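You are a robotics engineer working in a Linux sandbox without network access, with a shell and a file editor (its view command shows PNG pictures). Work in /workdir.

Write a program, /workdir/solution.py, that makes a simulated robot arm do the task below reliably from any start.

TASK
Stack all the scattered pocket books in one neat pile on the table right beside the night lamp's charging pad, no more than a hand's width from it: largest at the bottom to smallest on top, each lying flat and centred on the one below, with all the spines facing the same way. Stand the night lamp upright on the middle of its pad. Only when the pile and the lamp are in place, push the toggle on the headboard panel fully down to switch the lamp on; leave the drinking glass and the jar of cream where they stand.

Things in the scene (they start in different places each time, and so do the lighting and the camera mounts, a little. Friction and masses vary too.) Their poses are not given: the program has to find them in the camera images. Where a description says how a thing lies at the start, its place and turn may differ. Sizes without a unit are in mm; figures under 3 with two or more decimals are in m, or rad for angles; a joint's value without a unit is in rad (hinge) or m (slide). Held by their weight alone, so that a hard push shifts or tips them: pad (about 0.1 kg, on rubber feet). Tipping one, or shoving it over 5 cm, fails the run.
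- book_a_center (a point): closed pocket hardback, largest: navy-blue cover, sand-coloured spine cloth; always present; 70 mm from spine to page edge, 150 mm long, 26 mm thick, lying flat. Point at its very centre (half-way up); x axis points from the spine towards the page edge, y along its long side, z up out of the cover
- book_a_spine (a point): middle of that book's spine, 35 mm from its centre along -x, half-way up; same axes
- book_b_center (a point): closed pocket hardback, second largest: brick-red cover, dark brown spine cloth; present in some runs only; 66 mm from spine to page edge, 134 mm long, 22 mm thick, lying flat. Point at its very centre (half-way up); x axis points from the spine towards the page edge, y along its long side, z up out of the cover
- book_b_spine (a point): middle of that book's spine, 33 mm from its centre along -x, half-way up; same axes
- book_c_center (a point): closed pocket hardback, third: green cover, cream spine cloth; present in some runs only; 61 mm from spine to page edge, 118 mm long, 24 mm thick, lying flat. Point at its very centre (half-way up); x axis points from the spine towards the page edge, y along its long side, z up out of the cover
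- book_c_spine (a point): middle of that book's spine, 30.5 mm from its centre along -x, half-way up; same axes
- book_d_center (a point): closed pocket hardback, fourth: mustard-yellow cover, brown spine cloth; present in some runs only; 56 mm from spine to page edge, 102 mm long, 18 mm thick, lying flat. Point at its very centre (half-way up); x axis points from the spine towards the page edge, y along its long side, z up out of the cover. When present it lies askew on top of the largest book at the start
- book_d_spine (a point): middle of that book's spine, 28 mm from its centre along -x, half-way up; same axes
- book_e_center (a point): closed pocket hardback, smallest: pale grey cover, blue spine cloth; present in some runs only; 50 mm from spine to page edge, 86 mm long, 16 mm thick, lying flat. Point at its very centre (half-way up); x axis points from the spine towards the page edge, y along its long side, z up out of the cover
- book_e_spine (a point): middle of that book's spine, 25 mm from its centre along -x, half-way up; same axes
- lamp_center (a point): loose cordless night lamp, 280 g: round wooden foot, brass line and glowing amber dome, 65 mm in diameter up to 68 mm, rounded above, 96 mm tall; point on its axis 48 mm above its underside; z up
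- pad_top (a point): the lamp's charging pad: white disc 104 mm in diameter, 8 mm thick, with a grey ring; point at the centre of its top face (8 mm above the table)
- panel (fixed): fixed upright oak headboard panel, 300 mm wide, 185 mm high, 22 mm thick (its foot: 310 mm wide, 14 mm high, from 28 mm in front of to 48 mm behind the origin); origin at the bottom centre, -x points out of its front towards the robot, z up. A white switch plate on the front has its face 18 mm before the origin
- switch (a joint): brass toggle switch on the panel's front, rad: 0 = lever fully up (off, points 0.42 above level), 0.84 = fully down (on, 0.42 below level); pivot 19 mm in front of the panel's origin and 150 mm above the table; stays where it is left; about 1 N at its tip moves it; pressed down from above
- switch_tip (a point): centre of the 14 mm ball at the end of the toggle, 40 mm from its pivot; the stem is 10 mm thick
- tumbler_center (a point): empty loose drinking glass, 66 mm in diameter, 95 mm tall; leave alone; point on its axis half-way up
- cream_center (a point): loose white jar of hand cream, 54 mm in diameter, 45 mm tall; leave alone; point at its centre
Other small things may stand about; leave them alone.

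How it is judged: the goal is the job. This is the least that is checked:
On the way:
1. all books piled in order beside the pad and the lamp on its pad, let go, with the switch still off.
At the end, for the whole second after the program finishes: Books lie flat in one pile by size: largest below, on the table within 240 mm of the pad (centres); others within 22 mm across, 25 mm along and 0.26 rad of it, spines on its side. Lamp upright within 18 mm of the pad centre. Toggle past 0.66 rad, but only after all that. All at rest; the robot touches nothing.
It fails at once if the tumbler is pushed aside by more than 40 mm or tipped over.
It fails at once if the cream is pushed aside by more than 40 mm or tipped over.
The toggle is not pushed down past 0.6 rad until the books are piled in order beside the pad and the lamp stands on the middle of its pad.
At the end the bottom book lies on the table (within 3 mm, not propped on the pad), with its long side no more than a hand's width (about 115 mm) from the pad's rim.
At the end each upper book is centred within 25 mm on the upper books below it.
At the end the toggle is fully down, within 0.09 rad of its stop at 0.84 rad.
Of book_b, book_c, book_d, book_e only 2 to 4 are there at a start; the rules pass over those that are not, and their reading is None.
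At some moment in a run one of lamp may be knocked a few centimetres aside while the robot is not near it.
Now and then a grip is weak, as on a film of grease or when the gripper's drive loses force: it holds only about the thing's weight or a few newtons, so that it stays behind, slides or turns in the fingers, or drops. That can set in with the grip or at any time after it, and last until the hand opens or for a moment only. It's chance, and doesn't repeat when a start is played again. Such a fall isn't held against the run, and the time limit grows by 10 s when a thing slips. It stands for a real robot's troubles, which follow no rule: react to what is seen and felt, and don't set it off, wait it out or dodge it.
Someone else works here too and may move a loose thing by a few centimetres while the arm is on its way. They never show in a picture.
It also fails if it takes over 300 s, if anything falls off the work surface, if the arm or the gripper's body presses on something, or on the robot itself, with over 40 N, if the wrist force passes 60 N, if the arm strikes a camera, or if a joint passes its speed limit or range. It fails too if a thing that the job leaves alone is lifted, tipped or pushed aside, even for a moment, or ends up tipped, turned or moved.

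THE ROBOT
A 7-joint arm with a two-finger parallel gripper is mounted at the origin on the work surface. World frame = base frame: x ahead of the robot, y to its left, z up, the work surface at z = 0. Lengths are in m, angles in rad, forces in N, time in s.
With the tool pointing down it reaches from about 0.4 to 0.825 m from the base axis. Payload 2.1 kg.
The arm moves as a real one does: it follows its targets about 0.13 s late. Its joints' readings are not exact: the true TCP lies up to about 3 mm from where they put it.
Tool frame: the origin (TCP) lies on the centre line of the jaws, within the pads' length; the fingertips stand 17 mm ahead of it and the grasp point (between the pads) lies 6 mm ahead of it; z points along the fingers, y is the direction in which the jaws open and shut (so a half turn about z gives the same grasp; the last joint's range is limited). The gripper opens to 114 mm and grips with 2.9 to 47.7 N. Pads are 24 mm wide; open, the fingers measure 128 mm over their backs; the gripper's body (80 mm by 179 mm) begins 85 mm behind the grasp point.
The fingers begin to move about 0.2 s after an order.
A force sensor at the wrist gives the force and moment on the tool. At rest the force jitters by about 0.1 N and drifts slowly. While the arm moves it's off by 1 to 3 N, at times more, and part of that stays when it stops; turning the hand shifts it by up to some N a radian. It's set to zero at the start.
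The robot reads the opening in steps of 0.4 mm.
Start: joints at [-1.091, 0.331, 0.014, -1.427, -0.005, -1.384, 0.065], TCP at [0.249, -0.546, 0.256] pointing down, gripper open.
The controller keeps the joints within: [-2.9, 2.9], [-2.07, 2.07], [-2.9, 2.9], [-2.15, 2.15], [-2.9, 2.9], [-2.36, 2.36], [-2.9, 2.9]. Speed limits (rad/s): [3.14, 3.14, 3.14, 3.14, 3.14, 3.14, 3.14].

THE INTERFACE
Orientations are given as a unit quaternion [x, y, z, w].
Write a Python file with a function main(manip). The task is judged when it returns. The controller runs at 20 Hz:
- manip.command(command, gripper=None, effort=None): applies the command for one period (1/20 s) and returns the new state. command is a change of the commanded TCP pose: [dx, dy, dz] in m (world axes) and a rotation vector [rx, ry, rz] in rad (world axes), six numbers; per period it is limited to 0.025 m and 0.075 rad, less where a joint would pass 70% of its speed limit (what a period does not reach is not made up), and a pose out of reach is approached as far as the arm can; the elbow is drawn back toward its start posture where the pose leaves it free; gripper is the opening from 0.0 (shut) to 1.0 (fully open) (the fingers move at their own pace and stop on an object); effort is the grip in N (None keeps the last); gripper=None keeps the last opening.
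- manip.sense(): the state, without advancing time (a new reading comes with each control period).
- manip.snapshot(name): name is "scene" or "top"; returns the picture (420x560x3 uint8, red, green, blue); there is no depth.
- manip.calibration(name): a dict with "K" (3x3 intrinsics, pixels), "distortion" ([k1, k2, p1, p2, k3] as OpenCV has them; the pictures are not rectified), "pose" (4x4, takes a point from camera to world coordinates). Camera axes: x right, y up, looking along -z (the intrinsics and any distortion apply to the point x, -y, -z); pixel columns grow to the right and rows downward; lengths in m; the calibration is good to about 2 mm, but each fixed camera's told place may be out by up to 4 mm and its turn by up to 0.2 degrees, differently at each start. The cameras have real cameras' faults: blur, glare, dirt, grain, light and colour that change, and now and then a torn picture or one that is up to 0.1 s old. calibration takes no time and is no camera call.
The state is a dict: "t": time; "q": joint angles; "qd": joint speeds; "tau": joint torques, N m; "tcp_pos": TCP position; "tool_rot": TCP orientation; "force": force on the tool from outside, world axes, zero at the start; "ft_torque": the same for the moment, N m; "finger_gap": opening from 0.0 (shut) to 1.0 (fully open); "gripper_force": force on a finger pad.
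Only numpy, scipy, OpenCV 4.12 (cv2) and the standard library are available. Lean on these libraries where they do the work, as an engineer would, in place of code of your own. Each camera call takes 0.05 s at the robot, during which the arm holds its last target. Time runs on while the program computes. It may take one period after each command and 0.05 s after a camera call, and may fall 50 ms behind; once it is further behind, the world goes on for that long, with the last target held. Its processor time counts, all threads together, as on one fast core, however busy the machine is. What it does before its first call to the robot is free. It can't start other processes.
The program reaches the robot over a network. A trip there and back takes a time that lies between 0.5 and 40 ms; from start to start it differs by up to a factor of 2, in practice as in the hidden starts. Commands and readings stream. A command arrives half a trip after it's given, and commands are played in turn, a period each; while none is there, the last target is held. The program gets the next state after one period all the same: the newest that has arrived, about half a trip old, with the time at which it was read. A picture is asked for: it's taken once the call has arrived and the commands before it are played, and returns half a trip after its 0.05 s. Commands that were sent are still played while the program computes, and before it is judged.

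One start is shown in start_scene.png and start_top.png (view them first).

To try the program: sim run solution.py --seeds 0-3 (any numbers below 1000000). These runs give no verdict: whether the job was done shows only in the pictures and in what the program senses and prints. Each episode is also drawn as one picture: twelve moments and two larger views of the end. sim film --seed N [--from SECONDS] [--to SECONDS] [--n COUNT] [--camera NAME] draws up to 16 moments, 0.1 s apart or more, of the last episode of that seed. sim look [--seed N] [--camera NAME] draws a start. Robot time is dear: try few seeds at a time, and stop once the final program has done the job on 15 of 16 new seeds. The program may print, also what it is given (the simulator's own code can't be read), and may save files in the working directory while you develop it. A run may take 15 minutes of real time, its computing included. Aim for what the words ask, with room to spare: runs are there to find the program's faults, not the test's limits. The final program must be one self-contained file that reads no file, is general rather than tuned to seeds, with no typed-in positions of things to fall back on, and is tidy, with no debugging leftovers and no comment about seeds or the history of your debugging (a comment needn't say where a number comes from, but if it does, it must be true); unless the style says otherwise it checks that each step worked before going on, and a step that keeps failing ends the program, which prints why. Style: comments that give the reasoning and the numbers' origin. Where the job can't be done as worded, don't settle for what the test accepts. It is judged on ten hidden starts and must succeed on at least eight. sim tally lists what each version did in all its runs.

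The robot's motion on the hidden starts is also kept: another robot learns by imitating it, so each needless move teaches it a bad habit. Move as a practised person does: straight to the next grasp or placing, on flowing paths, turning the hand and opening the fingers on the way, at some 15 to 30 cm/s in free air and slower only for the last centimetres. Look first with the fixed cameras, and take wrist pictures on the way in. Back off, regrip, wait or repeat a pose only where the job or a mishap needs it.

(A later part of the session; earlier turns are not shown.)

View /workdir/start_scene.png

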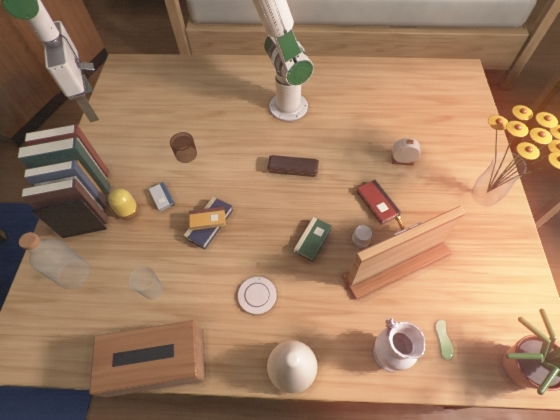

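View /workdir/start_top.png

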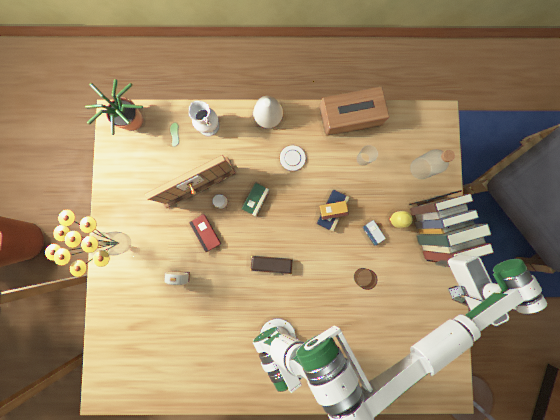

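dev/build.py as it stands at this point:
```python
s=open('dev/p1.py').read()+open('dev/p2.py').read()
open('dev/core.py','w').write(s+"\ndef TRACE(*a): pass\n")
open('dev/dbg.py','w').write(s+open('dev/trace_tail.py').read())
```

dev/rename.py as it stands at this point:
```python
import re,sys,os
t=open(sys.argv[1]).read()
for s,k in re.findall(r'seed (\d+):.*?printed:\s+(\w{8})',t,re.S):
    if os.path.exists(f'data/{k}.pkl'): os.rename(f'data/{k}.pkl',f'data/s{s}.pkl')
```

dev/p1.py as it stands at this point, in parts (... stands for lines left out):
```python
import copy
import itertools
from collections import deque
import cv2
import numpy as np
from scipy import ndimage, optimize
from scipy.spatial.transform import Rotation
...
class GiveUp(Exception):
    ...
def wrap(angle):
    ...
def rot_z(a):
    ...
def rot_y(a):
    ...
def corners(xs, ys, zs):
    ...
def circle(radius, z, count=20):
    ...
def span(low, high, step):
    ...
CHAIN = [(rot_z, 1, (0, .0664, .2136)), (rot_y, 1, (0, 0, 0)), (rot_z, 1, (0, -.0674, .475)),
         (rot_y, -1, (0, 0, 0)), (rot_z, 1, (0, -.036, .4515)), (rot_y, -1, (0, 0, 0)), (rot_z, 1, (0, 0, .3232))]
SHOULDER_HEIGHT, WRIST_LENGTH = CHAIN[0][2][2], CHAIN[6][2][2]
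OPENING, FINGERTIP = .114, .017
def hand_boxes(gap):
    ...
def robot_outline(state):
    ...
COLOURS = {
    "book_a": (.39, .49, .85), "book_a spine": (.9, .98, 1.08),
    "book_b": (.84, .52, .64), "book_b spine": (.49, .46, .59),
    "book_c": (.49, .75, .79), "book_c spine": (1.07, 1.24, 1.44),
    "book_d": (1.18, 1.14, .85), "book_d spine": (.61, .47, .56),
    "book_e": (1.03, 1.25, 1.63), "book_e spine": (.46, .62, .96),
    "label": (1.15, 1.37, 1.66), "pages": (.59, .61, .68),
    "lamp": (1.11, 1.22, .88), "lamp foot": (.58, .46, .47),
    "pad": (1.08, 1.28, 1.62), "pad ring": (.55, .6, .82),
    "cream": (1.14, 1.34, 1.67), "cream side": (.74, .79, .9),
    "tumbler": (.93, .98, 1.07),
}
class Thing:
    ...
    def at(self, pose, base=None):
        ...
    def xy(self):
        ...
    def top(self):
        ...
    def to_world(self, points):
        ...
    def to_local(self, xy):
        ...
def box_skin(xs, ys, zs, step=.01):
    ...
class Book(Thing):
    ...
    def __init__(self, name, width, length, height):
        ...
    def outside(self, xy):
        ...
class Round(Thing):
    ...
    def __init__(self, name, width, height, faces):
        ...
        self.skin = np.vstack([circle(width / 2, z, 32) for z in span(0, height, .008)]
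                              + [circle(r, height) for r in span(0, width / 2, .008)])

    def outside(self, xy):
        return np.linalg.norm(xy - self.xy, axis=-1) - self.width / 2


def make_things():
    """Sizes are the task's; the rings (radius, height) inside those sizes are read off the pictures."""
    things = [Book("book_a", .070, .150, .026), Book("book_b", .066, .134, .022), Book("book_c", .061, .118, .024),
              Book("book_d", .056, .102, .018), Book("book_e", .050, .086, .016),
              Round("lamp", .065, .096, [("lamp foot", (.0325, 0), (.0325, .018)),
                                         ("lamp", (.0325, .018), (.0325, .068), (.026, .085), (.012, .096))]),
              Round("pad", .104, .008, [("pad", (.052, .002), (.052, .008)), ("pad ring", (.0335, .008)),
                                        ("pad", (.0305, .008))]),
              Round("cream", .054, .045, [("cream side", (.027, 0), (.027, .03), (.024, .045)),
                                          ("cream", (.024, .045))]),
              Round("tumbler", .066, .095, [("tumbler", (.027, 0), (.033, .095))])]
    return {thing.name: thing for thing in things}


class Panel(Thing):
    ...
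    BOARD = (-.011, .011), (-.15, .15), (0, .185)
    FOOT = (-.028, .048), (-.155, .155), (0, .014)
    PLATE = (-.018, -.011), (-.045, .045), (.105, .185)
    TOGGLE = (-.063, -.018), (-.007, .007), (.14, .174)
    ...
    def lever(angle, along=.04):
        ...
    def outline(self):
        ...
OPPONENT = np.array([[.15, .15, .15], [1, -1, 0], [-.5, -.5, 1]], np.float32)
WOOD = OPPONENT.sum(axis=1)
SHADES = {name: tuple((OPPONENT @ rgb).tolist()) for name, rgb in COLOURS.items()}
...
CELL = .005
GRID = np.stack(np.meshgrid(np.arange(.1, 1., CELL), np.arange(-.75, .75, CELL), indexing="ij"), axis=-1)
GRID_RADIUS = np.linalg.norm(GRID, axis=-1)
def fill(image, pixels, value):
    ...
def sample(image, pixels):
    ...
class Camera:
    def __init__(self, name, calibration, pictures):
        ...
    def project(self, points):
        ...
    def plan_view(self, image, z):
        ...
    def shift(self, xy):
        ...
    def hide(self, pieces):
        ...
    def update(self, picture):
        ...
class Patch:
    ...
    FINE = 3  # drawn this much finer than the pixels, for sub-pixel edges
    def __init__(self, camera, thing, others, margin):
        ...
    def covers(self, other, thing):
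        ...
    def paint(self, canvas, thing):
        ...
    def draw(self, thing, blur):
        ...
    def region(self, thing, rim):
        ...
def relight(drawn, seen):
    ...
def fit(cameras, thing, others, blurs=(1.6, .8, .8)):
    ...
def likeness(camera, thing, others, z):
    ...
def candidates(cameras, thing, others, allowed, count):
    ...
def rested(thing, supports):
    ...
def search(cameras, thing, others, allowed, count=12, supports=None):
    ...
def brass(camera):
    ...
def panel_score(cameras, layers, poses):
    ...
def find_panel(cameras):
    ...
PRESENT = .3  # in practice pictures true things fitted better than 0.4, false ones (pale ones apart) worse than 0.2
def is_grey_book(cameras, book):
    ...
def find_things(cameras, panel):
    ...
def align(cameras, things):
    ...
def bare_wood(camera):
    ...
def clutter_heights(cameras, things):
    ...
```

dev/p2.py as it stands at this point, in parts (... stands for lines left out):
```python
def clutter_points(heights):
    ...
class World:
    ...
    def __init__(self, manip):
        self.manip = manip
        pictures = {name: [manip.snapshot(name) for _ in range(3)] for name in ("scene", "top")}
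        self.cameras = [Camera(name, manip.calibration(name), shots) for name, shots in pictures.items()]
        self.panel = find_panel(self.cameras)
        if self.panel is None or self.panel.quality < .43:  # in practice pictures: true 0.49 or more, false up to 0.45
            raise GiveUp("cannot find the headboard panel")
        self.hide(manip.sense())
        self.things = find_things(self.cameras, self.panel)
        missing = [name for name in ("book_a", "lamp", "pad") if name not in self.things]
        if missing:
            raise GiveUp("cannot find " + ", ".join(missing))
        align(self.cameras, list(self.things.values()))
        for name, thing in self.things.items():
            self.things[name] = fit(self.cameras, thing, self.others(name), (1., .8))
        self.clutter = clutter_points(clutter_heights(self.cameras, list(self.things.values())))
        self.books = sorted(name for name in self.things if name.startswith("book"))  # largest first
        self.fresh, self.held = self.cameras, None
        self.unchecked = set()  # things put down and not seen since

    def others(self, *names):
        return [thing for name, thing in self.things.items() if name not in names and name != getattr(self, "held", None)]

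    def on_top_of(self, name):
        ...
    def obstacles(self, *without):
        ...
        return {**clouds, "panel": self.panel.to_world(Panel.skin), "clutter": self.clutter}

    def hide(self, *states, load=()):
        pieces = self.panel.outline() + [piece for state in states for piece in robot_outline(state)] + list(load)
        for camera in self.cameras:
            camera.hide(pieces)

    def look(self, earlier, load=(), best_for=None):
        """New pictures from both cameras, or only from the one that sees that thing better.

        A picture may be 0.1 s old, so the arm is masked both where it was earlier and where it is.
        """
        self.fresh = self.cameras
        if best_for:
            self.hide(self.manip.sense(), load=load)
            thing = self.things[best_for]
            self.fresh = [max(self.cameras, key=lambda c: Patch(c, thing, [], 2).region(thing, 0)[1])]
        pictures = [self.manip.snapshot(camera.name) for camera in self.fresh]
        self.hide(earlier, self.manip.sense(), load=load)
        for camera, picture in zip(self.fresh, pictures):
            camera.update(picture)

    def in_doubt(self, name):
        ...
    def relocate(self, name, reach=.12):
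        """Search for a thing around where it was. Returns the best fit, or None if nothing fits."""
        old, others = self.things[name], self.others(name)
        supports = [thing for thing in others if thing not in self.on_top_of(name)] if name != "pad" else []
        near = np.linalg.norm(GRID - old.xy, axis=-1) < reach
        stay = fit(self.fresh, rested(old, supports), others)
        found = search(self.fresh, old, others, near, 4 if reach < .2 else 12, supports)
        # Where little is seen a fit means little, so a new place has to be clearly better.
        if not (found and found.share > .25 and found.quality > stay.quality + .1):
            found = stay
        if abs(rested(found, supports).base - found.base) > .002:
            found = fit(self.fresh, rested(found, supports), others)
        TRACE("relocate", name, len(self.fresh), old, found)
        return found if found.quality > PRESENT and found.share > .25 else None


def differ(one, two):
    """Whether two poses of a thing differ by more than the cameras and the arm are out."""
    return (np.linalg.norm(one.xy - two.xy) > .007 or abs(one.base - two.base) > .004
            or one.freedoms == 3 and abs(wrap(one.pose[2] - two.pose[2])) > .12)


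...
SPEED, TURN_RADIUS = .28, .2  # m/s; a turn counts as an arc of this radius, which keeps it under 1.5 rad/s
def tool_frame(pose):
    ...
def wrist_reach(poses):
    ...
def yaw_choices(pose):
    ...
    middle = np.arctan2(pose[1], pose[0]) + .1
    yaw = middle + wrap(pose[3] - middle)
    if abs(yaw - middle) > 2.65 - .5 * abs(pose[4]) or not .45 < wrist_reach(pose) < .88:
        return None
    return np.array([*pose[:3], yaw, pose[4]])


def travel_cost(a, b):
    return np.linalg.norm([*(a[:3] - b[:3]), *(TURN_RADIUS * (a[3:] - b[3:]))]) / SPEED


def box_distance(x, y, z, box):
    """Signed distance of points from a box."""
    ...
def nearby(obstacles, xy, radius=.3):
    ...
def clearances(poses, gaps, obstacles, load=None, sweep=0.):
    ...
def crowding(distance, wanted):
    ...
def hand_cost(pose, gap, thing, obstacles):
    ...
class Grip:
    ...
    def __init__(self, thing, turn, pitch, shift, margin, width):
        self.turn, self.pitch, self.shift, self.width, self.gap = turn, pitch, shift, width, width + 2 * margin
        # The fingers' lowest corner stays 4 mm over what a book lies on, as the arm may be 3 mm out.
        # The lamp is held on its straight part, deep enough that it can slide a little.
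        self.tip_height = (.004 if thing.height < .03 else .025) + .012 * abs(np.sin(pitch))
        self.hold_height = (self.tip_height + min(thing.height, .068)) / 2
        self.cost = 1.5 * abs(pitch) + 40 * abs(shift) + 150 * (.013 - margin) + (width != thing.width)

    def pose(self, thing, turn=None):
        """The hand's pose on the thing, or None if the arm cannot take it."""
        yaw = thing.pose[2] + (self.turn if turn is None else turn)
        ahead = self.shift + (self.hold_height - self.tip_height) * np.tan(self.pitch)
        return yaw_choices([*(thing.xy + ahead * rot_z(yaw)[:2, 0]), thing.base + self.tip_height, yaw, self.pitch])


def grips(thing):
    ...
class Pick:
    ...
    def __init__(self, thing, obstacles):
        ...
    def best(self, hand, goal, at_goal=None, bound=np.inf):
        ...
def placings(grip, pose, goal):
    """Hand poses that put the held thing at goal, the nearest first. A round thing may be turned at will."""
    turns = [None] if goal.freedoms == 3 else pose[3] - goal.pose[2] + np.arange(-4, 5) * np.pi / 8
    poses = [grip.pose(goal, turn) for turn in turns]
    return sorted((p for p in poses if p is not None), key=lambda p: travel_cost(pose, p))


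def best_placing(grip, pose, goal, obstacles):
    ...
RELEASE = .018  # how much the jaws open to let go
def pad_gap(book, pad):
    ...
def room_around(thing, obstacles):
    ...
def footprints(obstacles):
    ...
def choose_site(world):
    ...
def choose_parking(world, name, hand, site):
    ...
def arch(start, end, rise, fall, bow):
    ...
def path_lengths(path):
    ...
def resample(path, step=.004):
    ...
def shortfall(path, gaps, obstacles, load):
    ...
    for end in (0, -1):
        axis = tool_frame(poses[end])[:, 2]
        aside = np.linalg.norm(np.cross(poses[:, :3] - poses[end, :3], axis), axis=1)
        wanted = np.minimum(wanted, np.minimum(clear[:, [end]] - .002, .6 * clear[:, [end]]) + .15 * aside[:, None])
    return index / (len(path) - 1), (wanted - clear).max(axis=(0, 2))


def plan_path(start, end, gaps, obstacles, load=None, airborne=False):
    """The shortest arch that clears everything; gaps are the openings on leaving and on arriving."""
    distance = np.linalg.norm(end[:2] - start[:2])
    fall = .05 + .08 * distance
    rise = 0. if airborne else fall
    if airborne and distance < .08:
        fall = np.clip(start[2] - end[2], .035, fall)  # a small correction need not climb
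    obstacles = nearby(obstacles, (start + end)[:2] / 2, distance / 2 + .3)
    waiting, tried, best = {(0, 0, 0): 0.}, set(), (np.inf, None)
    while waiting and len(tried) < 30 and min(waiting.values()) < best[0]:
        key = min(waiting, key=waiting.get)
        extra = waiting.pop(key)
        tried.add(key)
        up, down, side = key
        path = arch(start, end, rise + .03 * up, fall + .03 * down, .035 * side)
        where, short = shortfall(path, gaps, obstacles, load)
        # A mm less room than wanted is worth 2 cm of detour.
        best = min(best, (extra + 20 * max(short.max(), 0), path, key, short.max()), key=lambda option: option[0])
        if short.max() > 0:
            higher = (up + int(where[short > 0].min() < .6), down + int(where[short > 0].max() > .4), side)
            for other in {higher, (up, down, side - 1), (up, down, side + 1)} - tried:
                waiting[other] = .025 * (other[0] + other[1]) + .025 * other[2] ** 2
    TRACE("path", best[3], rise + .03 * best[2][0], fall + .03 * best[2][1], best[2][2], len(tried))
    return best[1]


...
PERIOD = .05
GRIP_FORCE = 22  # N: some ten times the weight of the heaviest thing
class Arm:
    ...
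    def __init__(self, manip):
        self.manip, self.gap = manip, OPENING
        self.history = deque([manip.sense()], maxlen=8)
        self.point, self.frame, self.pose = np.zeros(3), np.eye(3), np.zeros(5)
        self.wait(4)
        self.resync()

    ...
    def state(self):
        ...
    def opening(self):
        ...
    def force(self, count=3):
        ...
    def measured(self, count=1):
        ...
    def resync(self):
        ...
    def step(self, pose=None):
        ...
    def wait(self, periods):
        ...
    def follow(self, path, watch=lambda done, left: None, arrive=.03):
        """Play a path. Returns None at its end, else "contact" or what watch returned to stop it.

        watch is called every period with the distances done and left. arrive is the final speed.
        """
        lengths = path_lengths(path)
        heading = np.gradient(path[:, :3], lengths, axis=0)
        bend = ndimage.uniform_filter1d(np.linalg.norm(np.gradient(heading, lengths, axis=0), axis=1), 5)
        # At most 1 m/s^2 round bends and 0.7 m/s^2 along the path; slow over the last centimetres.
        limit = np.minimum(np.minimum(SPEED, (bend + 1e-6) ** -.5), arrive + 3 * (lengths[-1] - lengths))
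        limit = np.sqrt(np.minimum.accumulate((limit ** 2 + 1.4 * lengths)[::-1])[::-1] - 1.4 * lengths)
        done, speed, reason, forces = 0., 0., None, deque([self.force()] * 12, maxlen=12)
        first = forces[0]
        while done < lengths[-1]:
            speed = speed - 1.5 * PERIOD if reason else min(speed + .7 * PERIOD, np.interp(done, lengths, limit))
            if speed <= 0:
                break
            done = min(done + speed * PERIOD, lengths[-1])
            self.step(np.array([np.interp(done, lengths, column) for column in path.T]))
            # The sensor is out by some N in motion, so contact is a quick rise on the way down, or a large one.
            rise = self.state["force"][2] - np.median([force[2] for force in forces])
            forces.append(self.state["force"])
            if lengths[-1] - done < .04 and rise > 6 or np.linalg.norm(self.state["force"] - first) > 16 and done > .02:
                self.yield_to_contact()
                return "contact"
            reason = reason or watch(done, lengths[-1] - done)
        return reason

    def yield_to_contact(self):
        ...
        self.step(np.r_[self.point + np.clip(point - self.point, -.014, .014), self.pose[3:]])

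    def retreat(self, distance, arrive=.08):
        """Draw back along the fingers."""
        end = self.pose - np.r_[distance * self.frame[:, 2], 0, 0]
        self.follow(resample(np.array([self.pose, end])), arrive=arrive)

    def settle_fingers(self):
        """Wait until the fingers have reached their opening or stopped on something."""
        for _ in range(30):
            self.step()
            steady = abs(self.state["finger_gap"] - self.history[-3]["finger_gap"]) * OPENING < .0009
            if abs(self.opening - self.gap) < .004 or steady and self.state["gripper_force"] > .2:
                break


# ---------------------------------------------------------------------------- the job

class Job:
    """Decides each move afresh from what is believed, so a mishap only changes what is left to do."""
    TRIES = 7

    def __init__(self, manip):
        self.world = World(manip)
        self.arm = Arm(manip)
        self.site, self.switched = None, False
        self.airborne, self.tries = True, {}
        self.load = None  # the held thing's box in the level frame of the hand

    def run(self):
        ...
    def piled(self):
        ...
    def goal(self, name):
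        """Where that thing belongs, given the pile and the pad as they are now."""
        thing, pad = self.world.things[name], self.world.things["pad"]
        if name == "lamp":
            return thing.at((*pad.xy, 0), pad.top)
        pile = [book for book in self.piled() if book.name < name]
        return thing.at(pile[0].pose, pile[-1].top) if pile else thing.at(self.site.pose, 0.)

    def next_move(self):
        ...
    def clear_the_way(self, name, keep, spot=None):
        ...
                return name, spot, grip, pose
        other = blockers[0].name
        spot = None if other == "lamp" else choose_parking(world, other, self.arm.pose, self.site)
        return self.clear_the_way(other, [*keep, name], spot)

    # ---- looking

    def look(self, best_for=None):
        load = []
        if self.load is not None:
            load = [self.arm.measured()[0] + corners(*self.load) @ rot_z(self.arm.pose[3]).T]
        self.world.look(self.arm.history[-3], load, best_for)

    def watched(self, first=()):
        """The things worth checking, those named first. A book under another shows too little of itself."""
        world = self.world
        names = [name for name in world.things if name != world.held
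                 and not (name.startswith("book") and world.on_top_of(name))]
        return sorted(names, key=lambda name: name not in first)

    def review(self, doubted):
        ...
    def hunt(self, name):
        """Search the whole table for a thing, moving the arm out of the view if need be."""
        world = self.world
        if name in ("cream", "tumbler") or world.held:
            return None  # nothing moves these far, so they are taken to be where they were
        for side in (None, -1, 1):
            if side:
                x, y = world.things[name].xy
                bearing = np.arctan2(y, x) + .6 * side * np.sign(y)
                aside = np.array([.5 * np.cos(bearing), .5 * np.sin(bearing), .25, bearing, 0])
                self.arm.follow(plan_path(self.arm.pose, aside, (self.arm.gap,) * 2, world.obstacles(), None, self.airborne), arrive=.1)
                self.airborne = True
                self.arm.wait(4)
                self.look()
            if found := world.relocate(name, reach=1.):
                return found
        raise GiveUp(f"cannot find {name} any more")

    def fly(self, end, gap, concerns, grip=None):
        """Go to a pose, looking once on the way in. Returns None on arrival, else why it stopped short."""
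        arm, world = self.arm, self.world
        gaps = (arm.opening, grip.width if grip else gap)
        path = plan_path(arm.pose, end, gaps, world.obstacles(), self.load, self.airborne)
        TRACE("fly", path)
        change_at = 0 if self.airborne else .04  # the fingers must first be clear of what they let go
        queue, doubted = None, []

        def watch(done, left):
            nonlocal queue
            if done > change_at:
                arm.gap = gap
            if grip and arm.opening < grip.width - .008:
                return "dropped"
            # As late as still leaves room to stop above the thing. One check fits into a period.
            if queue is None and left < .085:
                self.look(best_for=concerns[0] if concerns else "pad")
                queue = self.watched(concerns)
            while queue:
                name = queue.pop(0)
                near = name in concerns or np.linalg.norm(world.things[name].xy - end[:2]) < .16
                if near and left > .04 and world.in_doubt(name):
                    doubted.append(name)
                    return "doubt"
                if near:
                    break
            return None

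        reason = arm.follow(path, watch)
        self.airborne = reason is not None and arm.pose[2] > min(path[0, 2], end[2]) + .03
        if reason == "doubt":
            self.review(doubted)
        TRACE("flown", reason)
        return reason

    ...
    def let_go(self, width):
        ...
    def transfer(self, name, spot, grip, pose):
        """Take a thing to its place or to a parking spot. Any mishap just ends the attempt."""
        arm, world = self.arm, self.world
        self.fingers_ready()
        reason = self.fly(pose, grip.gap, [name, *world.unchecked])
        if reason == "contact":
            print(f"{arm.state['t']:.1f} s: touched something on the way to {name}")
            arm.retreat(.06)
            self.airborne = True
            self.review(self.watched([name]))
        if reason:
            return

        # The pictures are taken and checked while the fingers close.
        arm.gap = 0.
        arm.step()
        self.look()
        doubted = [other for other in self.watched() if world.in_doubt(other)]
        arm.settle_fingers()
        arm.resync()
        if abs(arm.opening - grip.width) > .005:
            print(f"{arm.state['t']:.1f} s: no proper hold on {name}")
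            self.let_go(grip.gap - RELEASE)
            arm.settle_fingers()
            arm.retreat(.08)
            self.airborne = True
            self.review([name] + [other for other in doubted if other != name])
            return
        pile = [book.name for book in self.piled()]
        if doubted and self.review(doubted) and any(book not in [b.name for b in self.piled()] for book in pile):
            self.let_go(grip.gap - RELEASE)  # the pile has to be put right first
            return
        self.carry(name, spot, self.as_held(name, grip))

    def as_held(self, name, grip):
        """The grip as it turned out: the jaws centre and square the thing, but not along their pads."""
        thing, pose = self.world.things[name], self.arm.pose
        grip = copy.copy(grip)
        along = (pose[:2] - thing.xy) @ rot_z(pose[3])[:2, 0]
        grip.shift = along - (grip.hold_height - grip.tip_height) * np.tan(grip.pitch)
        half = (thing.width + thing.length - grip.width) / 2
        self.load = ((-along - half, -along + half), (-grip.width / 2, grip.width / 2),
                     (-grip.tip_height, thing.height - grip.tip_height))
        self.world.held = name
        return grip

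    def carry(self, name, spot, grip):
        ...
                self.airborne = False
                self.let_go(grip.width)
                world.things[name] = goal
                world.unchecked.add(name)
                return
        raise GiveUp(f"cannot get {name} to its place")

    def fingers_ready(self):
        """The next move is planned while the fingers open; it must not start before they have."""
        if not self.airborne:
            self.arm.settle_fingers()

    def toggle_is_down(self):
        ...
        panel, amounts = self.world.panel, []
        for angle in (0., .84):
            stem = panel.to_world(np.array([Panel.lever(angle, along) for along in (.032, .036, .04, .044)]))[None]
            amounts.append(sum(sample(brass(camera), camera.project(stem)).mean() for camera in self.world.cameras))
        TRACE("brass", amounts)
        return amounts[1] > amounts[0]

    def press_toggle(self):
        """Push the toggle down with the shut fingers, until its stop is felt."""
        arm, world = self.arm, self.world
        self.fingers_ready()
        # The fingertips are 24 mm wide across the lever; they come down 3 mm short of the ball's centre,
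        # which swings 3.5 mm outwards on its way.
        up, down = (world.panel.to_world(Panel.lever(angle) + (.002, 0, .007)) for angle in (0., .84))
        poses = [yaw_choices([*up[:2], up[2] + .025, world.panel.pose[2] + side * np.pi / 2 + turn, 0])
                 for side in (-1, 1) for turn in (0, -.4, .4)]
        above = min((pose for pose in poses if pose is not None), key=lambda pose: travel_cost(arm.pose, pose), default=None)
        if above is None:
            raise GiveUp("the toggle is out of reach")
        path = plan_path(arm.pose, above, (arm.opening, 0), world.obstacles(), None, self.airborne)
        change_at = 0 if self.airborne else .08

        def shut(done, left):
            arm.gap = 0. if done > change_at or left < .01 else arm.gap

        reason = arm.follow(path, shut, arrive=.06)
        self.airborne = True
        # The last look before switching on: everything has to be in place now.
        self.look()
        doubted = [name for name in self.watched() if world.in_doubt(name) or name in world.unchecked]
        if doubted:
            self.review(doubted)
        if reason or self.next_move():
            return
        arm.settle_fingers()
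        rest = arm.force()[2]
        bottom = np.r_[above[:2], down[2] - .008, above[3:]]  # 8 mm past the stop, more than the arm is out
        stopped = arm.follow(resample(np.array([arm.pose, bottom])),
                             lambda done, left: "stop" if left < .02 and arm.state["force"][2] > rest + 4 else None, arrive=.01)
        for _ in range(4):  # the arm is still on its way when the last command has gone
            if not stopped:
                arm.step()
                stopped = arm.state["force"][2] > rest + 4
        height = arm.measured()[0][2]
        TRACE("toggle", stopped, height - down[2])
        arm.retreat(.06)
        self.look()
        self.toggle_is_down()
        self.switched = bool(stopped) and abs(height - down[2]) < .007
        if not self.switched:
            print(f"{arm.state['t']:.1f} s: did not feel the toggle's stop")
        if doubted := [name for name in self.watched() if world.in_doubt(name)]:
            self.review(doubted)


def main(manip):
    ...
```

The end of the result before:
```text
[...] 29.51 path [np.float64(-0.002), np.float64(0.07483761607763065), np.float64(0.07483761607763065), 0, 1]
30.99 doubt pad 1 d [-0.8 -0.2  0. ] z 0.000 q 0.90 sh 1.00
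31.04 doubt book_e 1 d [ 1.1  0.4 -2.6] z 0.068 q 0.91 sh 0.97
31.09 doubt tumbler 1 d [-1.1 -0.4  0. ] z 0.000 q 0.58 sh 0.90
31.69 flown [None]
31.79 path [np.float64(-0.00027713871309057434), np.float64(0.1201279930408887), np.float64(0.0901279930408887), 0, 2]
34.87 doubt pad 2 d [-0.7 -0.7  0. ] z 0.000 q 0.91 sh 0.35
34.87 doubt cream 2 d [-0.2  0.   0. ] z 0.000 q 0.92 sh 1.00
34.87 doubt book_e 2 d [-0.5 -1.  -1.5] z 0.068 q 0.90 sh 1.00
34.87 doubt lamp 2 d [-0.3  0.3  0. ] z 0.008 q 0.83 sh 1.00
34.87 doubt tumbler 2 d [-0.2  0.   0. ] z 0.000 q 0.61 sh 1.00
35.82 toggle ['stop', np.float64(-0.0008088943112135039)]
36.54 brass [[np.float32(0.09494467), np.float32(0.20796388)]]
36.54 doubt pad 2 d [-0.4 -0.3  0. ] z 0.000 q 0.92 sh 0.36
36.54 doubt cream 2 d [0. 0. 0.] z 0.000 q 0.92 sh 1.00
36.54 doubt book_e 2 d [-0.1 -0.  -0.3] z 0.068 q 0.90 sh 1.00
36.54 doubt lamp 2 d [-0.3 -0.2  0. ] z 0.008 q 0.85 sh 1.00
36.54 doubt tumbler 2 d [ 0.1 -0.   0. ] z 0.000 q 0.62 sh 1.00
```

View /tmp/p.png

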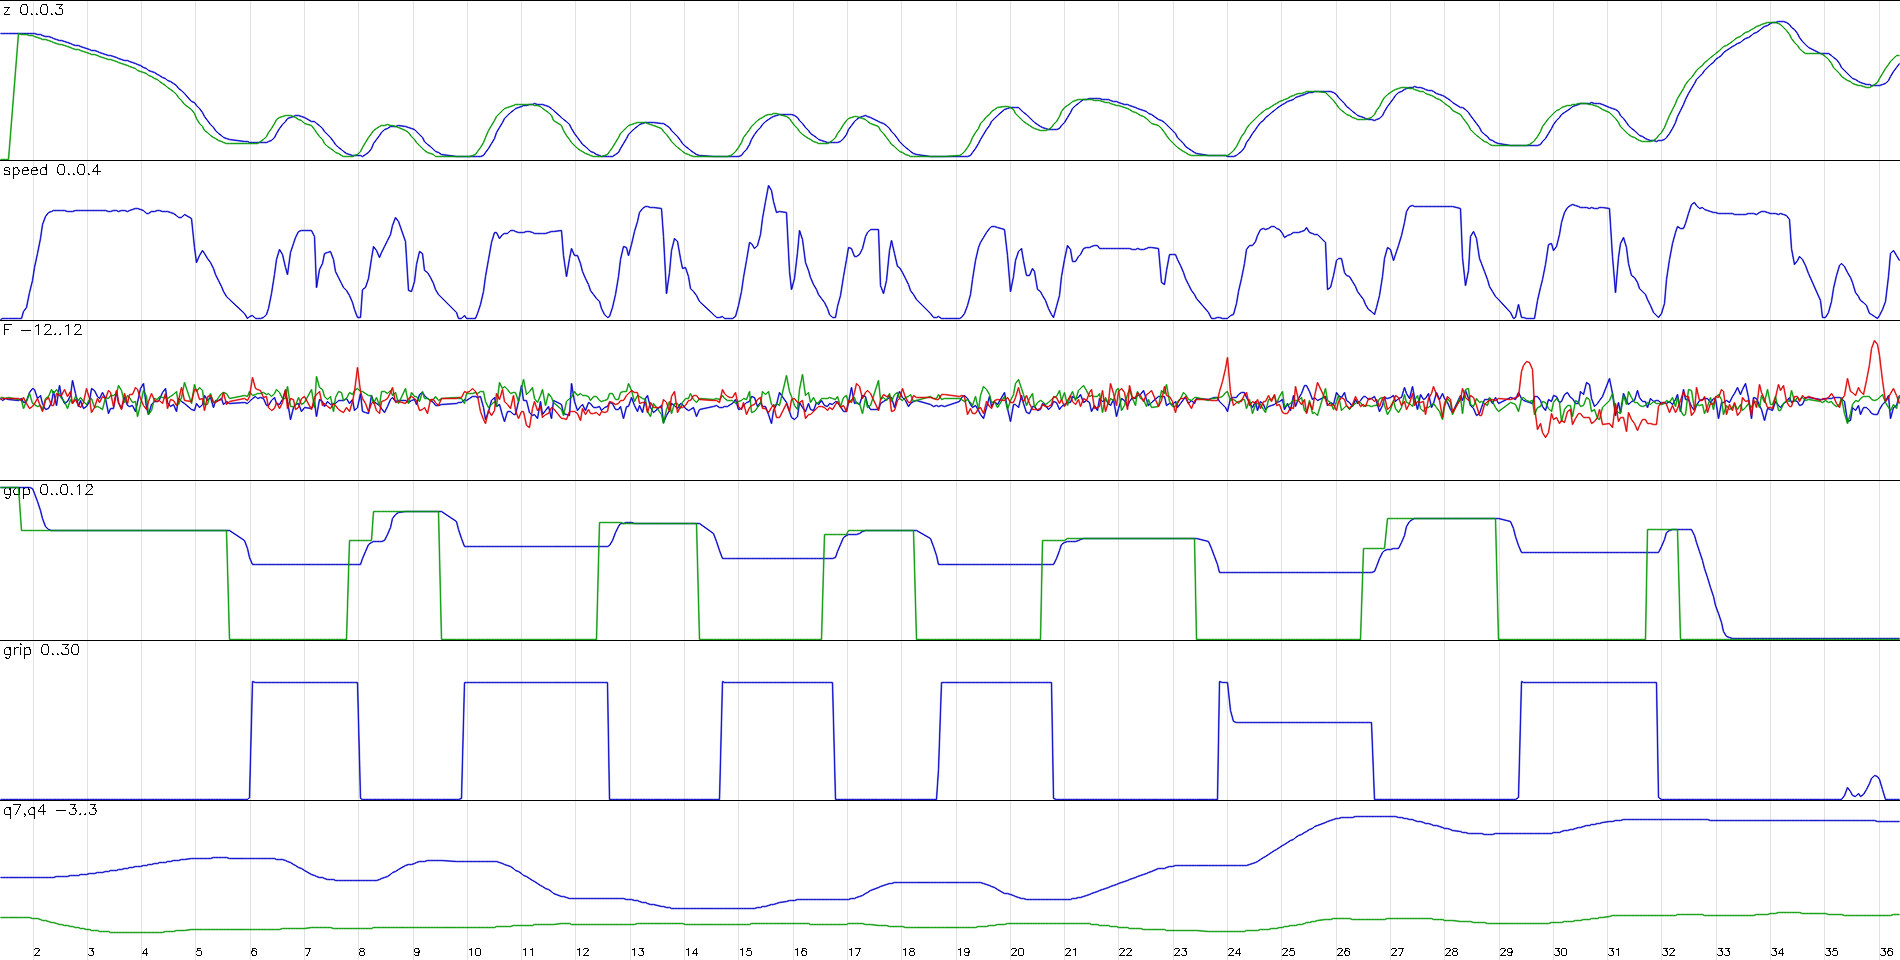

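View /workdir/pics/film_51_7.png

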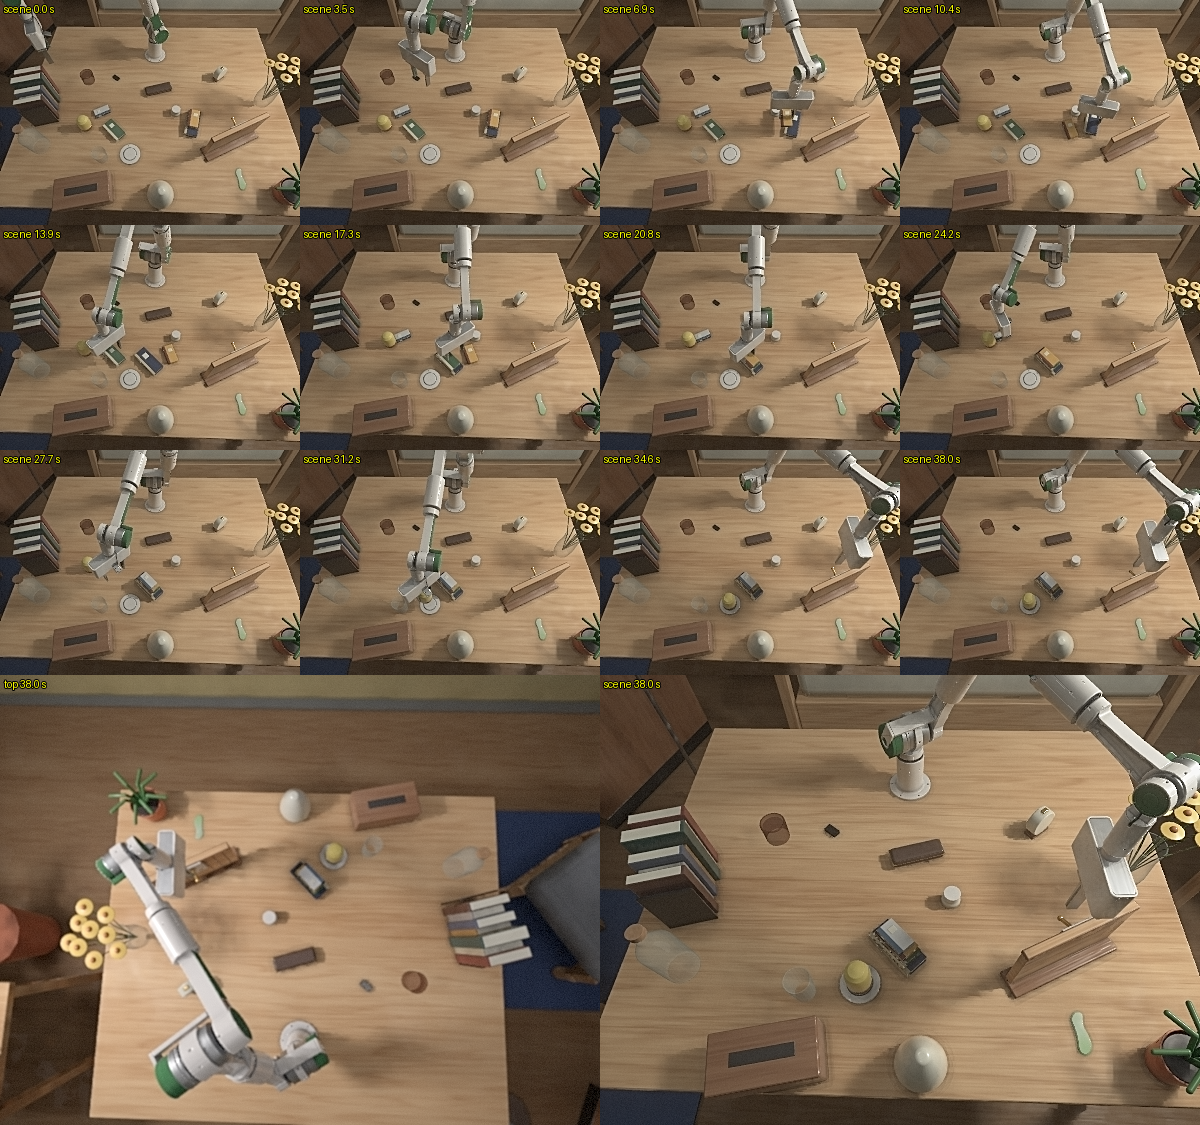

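```bash
cd /workdir; python3 -c "
import pickle,numpy as np
P=np.array([pickle.load(open(f'data/s{s}.pkl','rb'))['s']['tcp_pos'] for s in range(48)]);print(P.mean(0),P.std(0))
LOG=pickle.load(open('runs/15cd9469.pkl','rb'))[0]
S=[a for t,c,k,*a in LOG if k=='step']
for a in S[:6]: print(a[2]['tcp_pos'].round(4))
for i in range(10,len(S)):
    if all((S[i-k][0]==S[i][0]).all() for k in range(1,5)) and (i+1==len(S) or (S[i+1][0]!=S[i][0]).any()): print(round(S[i][2]['t'],2),((S[i][2]['tcp_pos']-S[i][0][:3]-[0,0,.017])*1e3).round(1),S[i][2]['force'].round(1))
"
python3 - <<'E'
s=open('dev/p1.py').read()
s=s.replace('''def make_things():''','''class FallenLamp(Book):
    """The lamp on its side, with its dome towards +y."""

    def __init__(self, lamp):
        super().__init__(lamp.name, lamp.width, lamp.height, lamp.width)
        self.faces = [(face[:, [0, 2, 1]] + (0, -lamp.height / 2, lamp.width / 2), colour) for face, colour in lamp.faces]
        self.hull = np.vstack([face for face, _ in self.faces])


def make_things():''')
open('dev/p1.py','w').write(s)
s=open('dev/p2.py').read()
def rep(a,b,n=1):
    global s
    assert s.count(a)>=1,a
    s=s.replace(a,b)
# fallen lamp
rep('''        self.fresh, self.held = self.cameras, None
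''','''        self.fresh, self.lamp = self.cameras, self.things["lamp"]
''')
rep('''        self.manip = manip
        pictures''','''        self.manip, self.held = manip, None
        pictures''')
rep('getattr(self, "held", None)','self.held')
rep('''        found = search(self.fresh, old, others, near, 4 if reach < .2 else 12, supports)
''','''        shapes = [self.lamp.at(old.pose, old.base)] + [FallenLamp(self.lamp).at(old.pose)] * (reach > .2) if name == "lamp" else [old]
        found = [search(self.fresh, shape, others, near, 4 if reach < .2 else 12, supports) for shape in shapes]
        found = max(filter(None, found), key=lambda thing: thing.quality, default=None)
''')
rep('''[self.lamp.at(old.pose, old.base)] + [FallenLamp(self.lamp).at(old.pose)] * (reach > .2) if''','''[self.lamp.at(old.pose, old.base), FallenLamp(self.lamp).at(old.pose)] if''')
rep("abs(one.base - two.base) > .004\n","abs(one.top - two.top) > .004\n")
rep('''        self.tip_height = (.004 if thing.height < .03 else .025) + .012 * abs(np.sin(pitch))
        self.hold_height = (self.tip_height + min(thing.height, .068)) / 2
''','''        self.tip_height = (.025 if thing.freedoms == 2 else .004) + .012 * abs(np.sin(pitch))
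        self.hold_height = (self.tip_height + min(thing.height, .068)) / 2
        self.rights_lamp = isinstance(thing, FallenLamp)
        if self.rights_lamp:
            self.tip_height, self.hold_height = thing.height / 2 - .022 * np.cos(pitch), thing.height / 2
''')
rep('''    def pose(self, thing, turn=None):''','''    def at_placing(self):
        """The same hold when the thing is put down: a fallen lamp is stood up by a quarter turn about the jaws."""
        grip = copy.copy(self)
        if self.rights_lamp:
            grip.pitch, grip.shift = self.pitch - np.sign(self.pitch) * np.pi / 2, 0.
            grip.hold_height = .048 - np.sign(self.pitch) * self.shift
            grip.tip_height, grip.rights_lamp = grip.hold_height - .022 * np.cos(grip.pitch), False
        return grip

    def pose(self, thing, turn=None):''')
rep('''    else:
        shifts =''','''    elif isinstance(thing, FallenLamp):  # the hand leans over the dome, so that it ends up leaning as far the other way
        options = [(-side * np.pi / 2, side * pitch, 0, .013, thing.width) for side in (1, -1) for pitch in (.6, .785, .97)]
    else:
        shifts =''')
rep("    poses = [grip.pose(goal, turn) for turn in turns]","    poses = [grip.at_placing().pose(goal, turn) for turn in turns]")
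rep("            return thing.at((*pad.xy, 0), pad.top)","            return self.world.lamp.at((*pad.xy, 0), pad.top)")
rep('''        half = (thing.width + thing.length - grip.width) / 2
''','''        half = (thing.width + thing.length - grip.width) / 2 + .02 * grip.rights_lamp  # it swings as it is righted
''')
# opening
i=s.index("    def settle_fingers");j=s.index("# ---------------------------------------------------------------------------- the job")
s=s[:i]+'''    def await_grip(self):
        """Wait until the closing fingers have stopped, on the thing or on each other."""
        for _ in range(25):
            self.step()
            steady = abs(self.state["finger_gap"] - self.history[-2]["finger_gap"]) * OPENING < .0005
            if self.opening < .003 or steady and self.state["gripper_force"] > .2:
                break

    def await_release(self):
        """Wait until the opening fingers are off the thing; the arm lags enough for them to finish."""
        for _ in range(15):
            if self.opening > self.gap - RELEASE + .002:
                break
            self.step()


'''+s[j:]
rep('''        arm.settle_fingers()
        arm.resync()''','''        arm.await_grip()
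        arm.resync()''')
rep('''            arm.settle_fingers()
            arm.retreat(.08)''','''            arm.await_release()
            arm.retreat(.08)''')
rep('''        arm.settle_fingers()
        rest''','''        if arm.opening > .003:
            arm.await_grip()
        rest''')
i=s.index("    def fingers_ready");j=s.index("    def press_toggle")
s=s[:i]+s[j:]
rep("        self.fingers_ready()\n","")
rep("        self.toggle_is_down()\n","")
rep("        reason = arm.follow(path, shut","        arm.await_release()\n        reason = arm.follow(path, shut")
rep("        reason = arm.follow(path, watch)\n","        if not grip:\n            arm.await_release()\n        reason = arm.follow(path, watch)\n")
rep("load=None, airborne=False):","load=None, airborne=False, fall=None):")
rep('''    fall = .05 + .08 * distance
    rise = 0. if airborne else fall
''','''    height = .05 + .08 * distance
    rise, fall = 0. if airborne else height, fall or height
''')
rep("world.obstacles(), None, self.airborne)\n        change_at = 0 if self.airborne else .08","world.obstacles(), None, self.airborne, fall=.03)\n        change_at = 0 if self.airborne else .08")
rep('''        up, down = (world.panel.to_world(Panel.lever(angle) + (.002, 0, .007)) for angle in (0., .84))
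''','''        aside = (0, .008, -.008)[self.missed % 3]  # after a miss, try to either side
        up, down = (world.panel.to_world(Panel.lever(angle) + (.002, aside, .007)) for angle in (0., .84))
''')
rep("        if not self.switched:\n","        if not self.switched:\n            self.missed += 1\n")
rep("self.site, self.switched = None, False","self.site, self.switched, self.missed = None, False, 0")
# look point
i=s.index("    def look(self, earlier");j=s.index("        pictures = [self.manip.snapshot(camera.name)")
s=s[:i]+'''    def view_of(self, name, state, load=()):
        """The share of a thing that the better camera would see with the arm in that state, and that camera."""
        thing = self.things[name]
        pieces = self.panel.outline() + robot_outline(state) + list(load)
        shares = []
        for camera in self.cameras:
            canvas = np.zeros_like(camera.hidden)
            fill(canvas, camera.project(thing.to_world(thing.hull)), 1)
            whole = cv2.countNonZero(canvas)
            for piece in pieces:
                fill(canvas, camera.project(piece), 0)
            shares.append(cv2.countNonZero(canvas) / max(whole, 1))
        return max(shares), self.cameras[np.argmax(shares)]

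    def look(self, earlier, load=(), camera=None):
        """New pictures, from both cameras unless one is named.

        A picture may be 0.1 s old, so the arm is masked both where it was earlier and where it is.
        """
        self.fresh = [camera] if camera else self.cameras
'''+s[j:]
rep('''def travel_cost''','''def state_at(pose, gap):
    """The robot's state at a pose, with the elbow straight up as it roughly stays; for foreseeing what it hides."""
    frame = tool_frame(pose)
    x, y, z = pose[:3] - (WRIST_LENGTH + FINGERTIP) * frame[:, 2] - (0, 0, SHOULDER_HEIGHT)
    upper, fore, reach = CHAIN[2][2][2], CHAIN[4][2][2], np.linalg.norm((x, y, z))
    elbow = np.arccos(np.clip((reach ** 2 - upper ** 2 - fore ** 2) / (2 * upper * fore), -1, 1))
    shoulder = np.arctan2(np.hypot(x, y), z) - np.arctan2(fore * np.sin(elbow), upper + fore * np.cos(elbow))
    offset = sum(link[2][1] for link in CHAIN)  # the links are staggered sideways
    return {"q": [np.arctan2(y, x) - offset / np.hypot(x, y), shoulder, 0, -elbow, 0], "finger_gap": gap / OPENING,
            "tcp_pos": pose[:3] - FINGERTIP * frame[:, 2], "tool_rot": Rotation.from_matrix(frame).as_quat()}


def travel_cost''')
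i=s.index("    def look(self, best_for");j=s.index("    def watched")
s=s[:i]+'''    def load_outline(self, point, yaw):
        return [] if self.load is None else [point + corners(*self.load) @ rot_z(yaw).T]

    def look(self, camera=None):
        self.world.look(self.arm.history[-2], self.load_outline(self.arm.measured()[0], self.arm.pose[3]), camera)

    def viewpoint(self, path, name, gap, latest):
        """(Distance before the path's end, camera) for a look: as late as the hand still leaves the thing in view."""
        lengths, options = path_lengths(path), []
        for left in np.arange(latest, max(min(latest + .2, lengths[-1]), latest + .01), .025):
            behind = min(.15 * SPEED, .15 * (.03 + 3 * left))  # the arm lags the command by about 0.15 s
            pose = path[np.searchsorted(lengths, lengths[-1] - left - behind)]
            share, camera = self.world.view_of(name, state_at(pose, gap), self.load_outline(pose[:3], pose[3]))
            options.append((min(share, .7) - left, left, camera))
            if share > .7:
                break
        return max(options, key=lambda option: option[0])[1:]

'''+s[j:]
rep('''        queue, doubted = None, []
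''','''        queue, doubted = None, []
        subject = concerns[0] if concerns else "pad"
        # After the look there must be room to stop above the thing.
        latest = .055 if grip else max(world.things[subject].top - end[2], 0) + .04
        look_at, camera = self.viewpoint(path, subject, gap, latest)
''')
rep('''            # As late as still leaves room to stop above the thing. One check fits into a period.
            if queue is None and left < .085:
                self.look(best_for=concerns[0] if concerns else "pad")
                queue = self.watched(concerns)
            while queue:
                name = queue.pop(0)
                near = name in concerns or np.linalg.norm(world.things[name].xy - end[:2]) < .16
                if near and left > .04 and world.in_doubt(name):
                    doubted.append(name)
                    return "doubt"
                if near:
                    break
            return None
''','''            if queue is None and concerns and left < look_at:
                self.look(camera)
                queue = [name for name in self.watched(concerns)
                         if name in concerns or np.linalg.norm(world.things[name].xy - end[:2]) < .16]
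                arm.speed = min(arm.speed, .14)  # the picture has slowed the arm; do not lurch on
            for name in (queue or [])[:2]:  # two checks fit into a period
                queue.remove(name)
                if world.in_doubt(name):
                    doubted.append(name)
                    return "doubt"
            return None
''')
rep('''        subject = concerns[0] if concerns else "pad"
        # After the look there must be room to stop above the thing.
        latest = .055 if grip else max(world.things[subject].top - end[2], 0) + .04
        look_at, camera = self.viewpoint(path, subject, gap, latest)
''','''        if concerns:  # after the look there must be room to stop above the thing
            latest = .055 if grip else max(world.things[concerns[0]].top - end[2], 0) + .04
            look_at, camera = self.viewpoint(path, concerns[0], gaps[1], latest)
''')
rep("key=lambda name: name not in first)","key=lambda name: [*first, name].index(name))")
rep('''        done, speed, reason, forces = 0., 0., None, deque''','''        done, self.speed, reason, forces = 0., 0., None, deque''')
rep('''            speed = speed - 1.5 * PERIOD if reason else min(speed + .7 * PERIOD, np.interp(done, lengths, limit))
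            if speed <= 0:
                break
            done = min(done + speed * PERIOD, lengths[-1])''','''            self.speed = min(self.speed + (-1.5 if reason else .7) * PERIOD, np.interp(done, lengths, limit))
            if self.speed <= 0:
                break
            done = min(done + self.speed * PERIOD, lengths[-1])''')
rep("self.manip, self.gap = manip, OPENING","self.manip, self.gap, self.speed = manip, OPENING, 0.")
open('dev/p2.py','w').write(s)
E
python3 dev/build.py; OMP_NUM_THREADS=1 python3 dev/dry.py 0 2; sim run dev/dbg.py --seeds 3-5
```

```text
[ 0.25130393 -0.54306743  0.25338312] [1.19791342e-05 9.30700950e-06 1.14104211e-05]
[ 0.2513 -0.543   0.2534]
[ 0.2513 -0.5431  0.2534]
[ 0.2513 -0.543   0.2534]
[ 0.2513 -0.5431  0.2534]
[ 0.2513 -0.5431  0.2534]
[ 0.2513 -0.543   0.2534]
6.14 [-2.6 -2.3  1.8] [0.2 0.9 1.5]
10.04 [1.  0.  0.5] [0.2 0.9 1.2]
14.79 [1.4 0.1 0.5] [-1.  -0.2  0.4]
18.78 [ 1.3 -0.3  0.5] [-1.   0.2  0.7]
23.96 [-0.4  1.9 -0.1] [-1.3  1.1  4.7]
29.51 [ 1.7 -1.4 -0. ] [-0.3 -0.2  5.7]
0 dP b(p0.00 s0 m8)[F book_d 11] c d e p gap 53 L 5.6 t 0.50 0.18
1 dP a{0 0.07 0.07} c d e p gap 45 L 5.9 t 0.36 0.13
seed 3: ran (48.83 s, 2.15 s of it while the program computed)
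  peaks (forces smoothed over 0.04 s; joint_speed as a share of its limit): {'wrist_N': 9.61, 'joint_speed': 0.38}; upsets: ['pad was moved 25 mm at 5.0 s', 'lamp knocked at 41.7 s']
  printed:
    6.7 s: pad is 24 mm from where it was expected
    9.6 s: book_d is 9 mm from where it was expected
    42.5 s: lamp is 71 mm from where it was expected
    done: books piled, lamp on its pad, switch on
    KEY 173f4a32
seed 4: ran (23.85 s, 2.78 s of it while the program computed)
  peaks (forces smoothed over 0.04 s; joint_speed as a share of its limit): {'wrist_N': 42.05, 'joint_speed': 0.79}
  printed:
    4.6 s: book_d is 10 mm from where it was expected
    8.8 s: book_d is 8 mm from where it was expected
    14.1 s: book_a is 39 mm from where it was expected
    15.0 s: touched something on the way to book_b
    15.3 s: book_b is 9 mm from where it was expected
    16.3 s: touched something on the way to book_b
    17.6 s: touched something on the way to book_b
    19.0 s: touched something on the way to book_b
    20.3 s: touched something on the way to book_b
    21.8 s: touched something on the way to book_b
    gave up: book_b is still not in place after 7 tries
    KEY 15f455d8
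seed 5: ran (49.73 s, 1.8 s of it while the program computed)
  peaks (forces smoothed over 0.04 s; joint_speed as a share of its limit): {'wrist_N': 9.48, 'joint_speed': 0.43}; upsets: ['lamp knocked at 24.4 s']
  printed:
    27.6 s: lamp is 65 mm from where it was expected
    done: books piled, lamp on its pad, switch on
    KEY 167774d7
seed 3 drawn, picture: /workdir/pics/film_54_3.png
seed 4 drawn, picture: /workdir/pics/film_54_4.png
seed 5 drawn, picture: /workdir/pics/film_54_5.png
3 run
```

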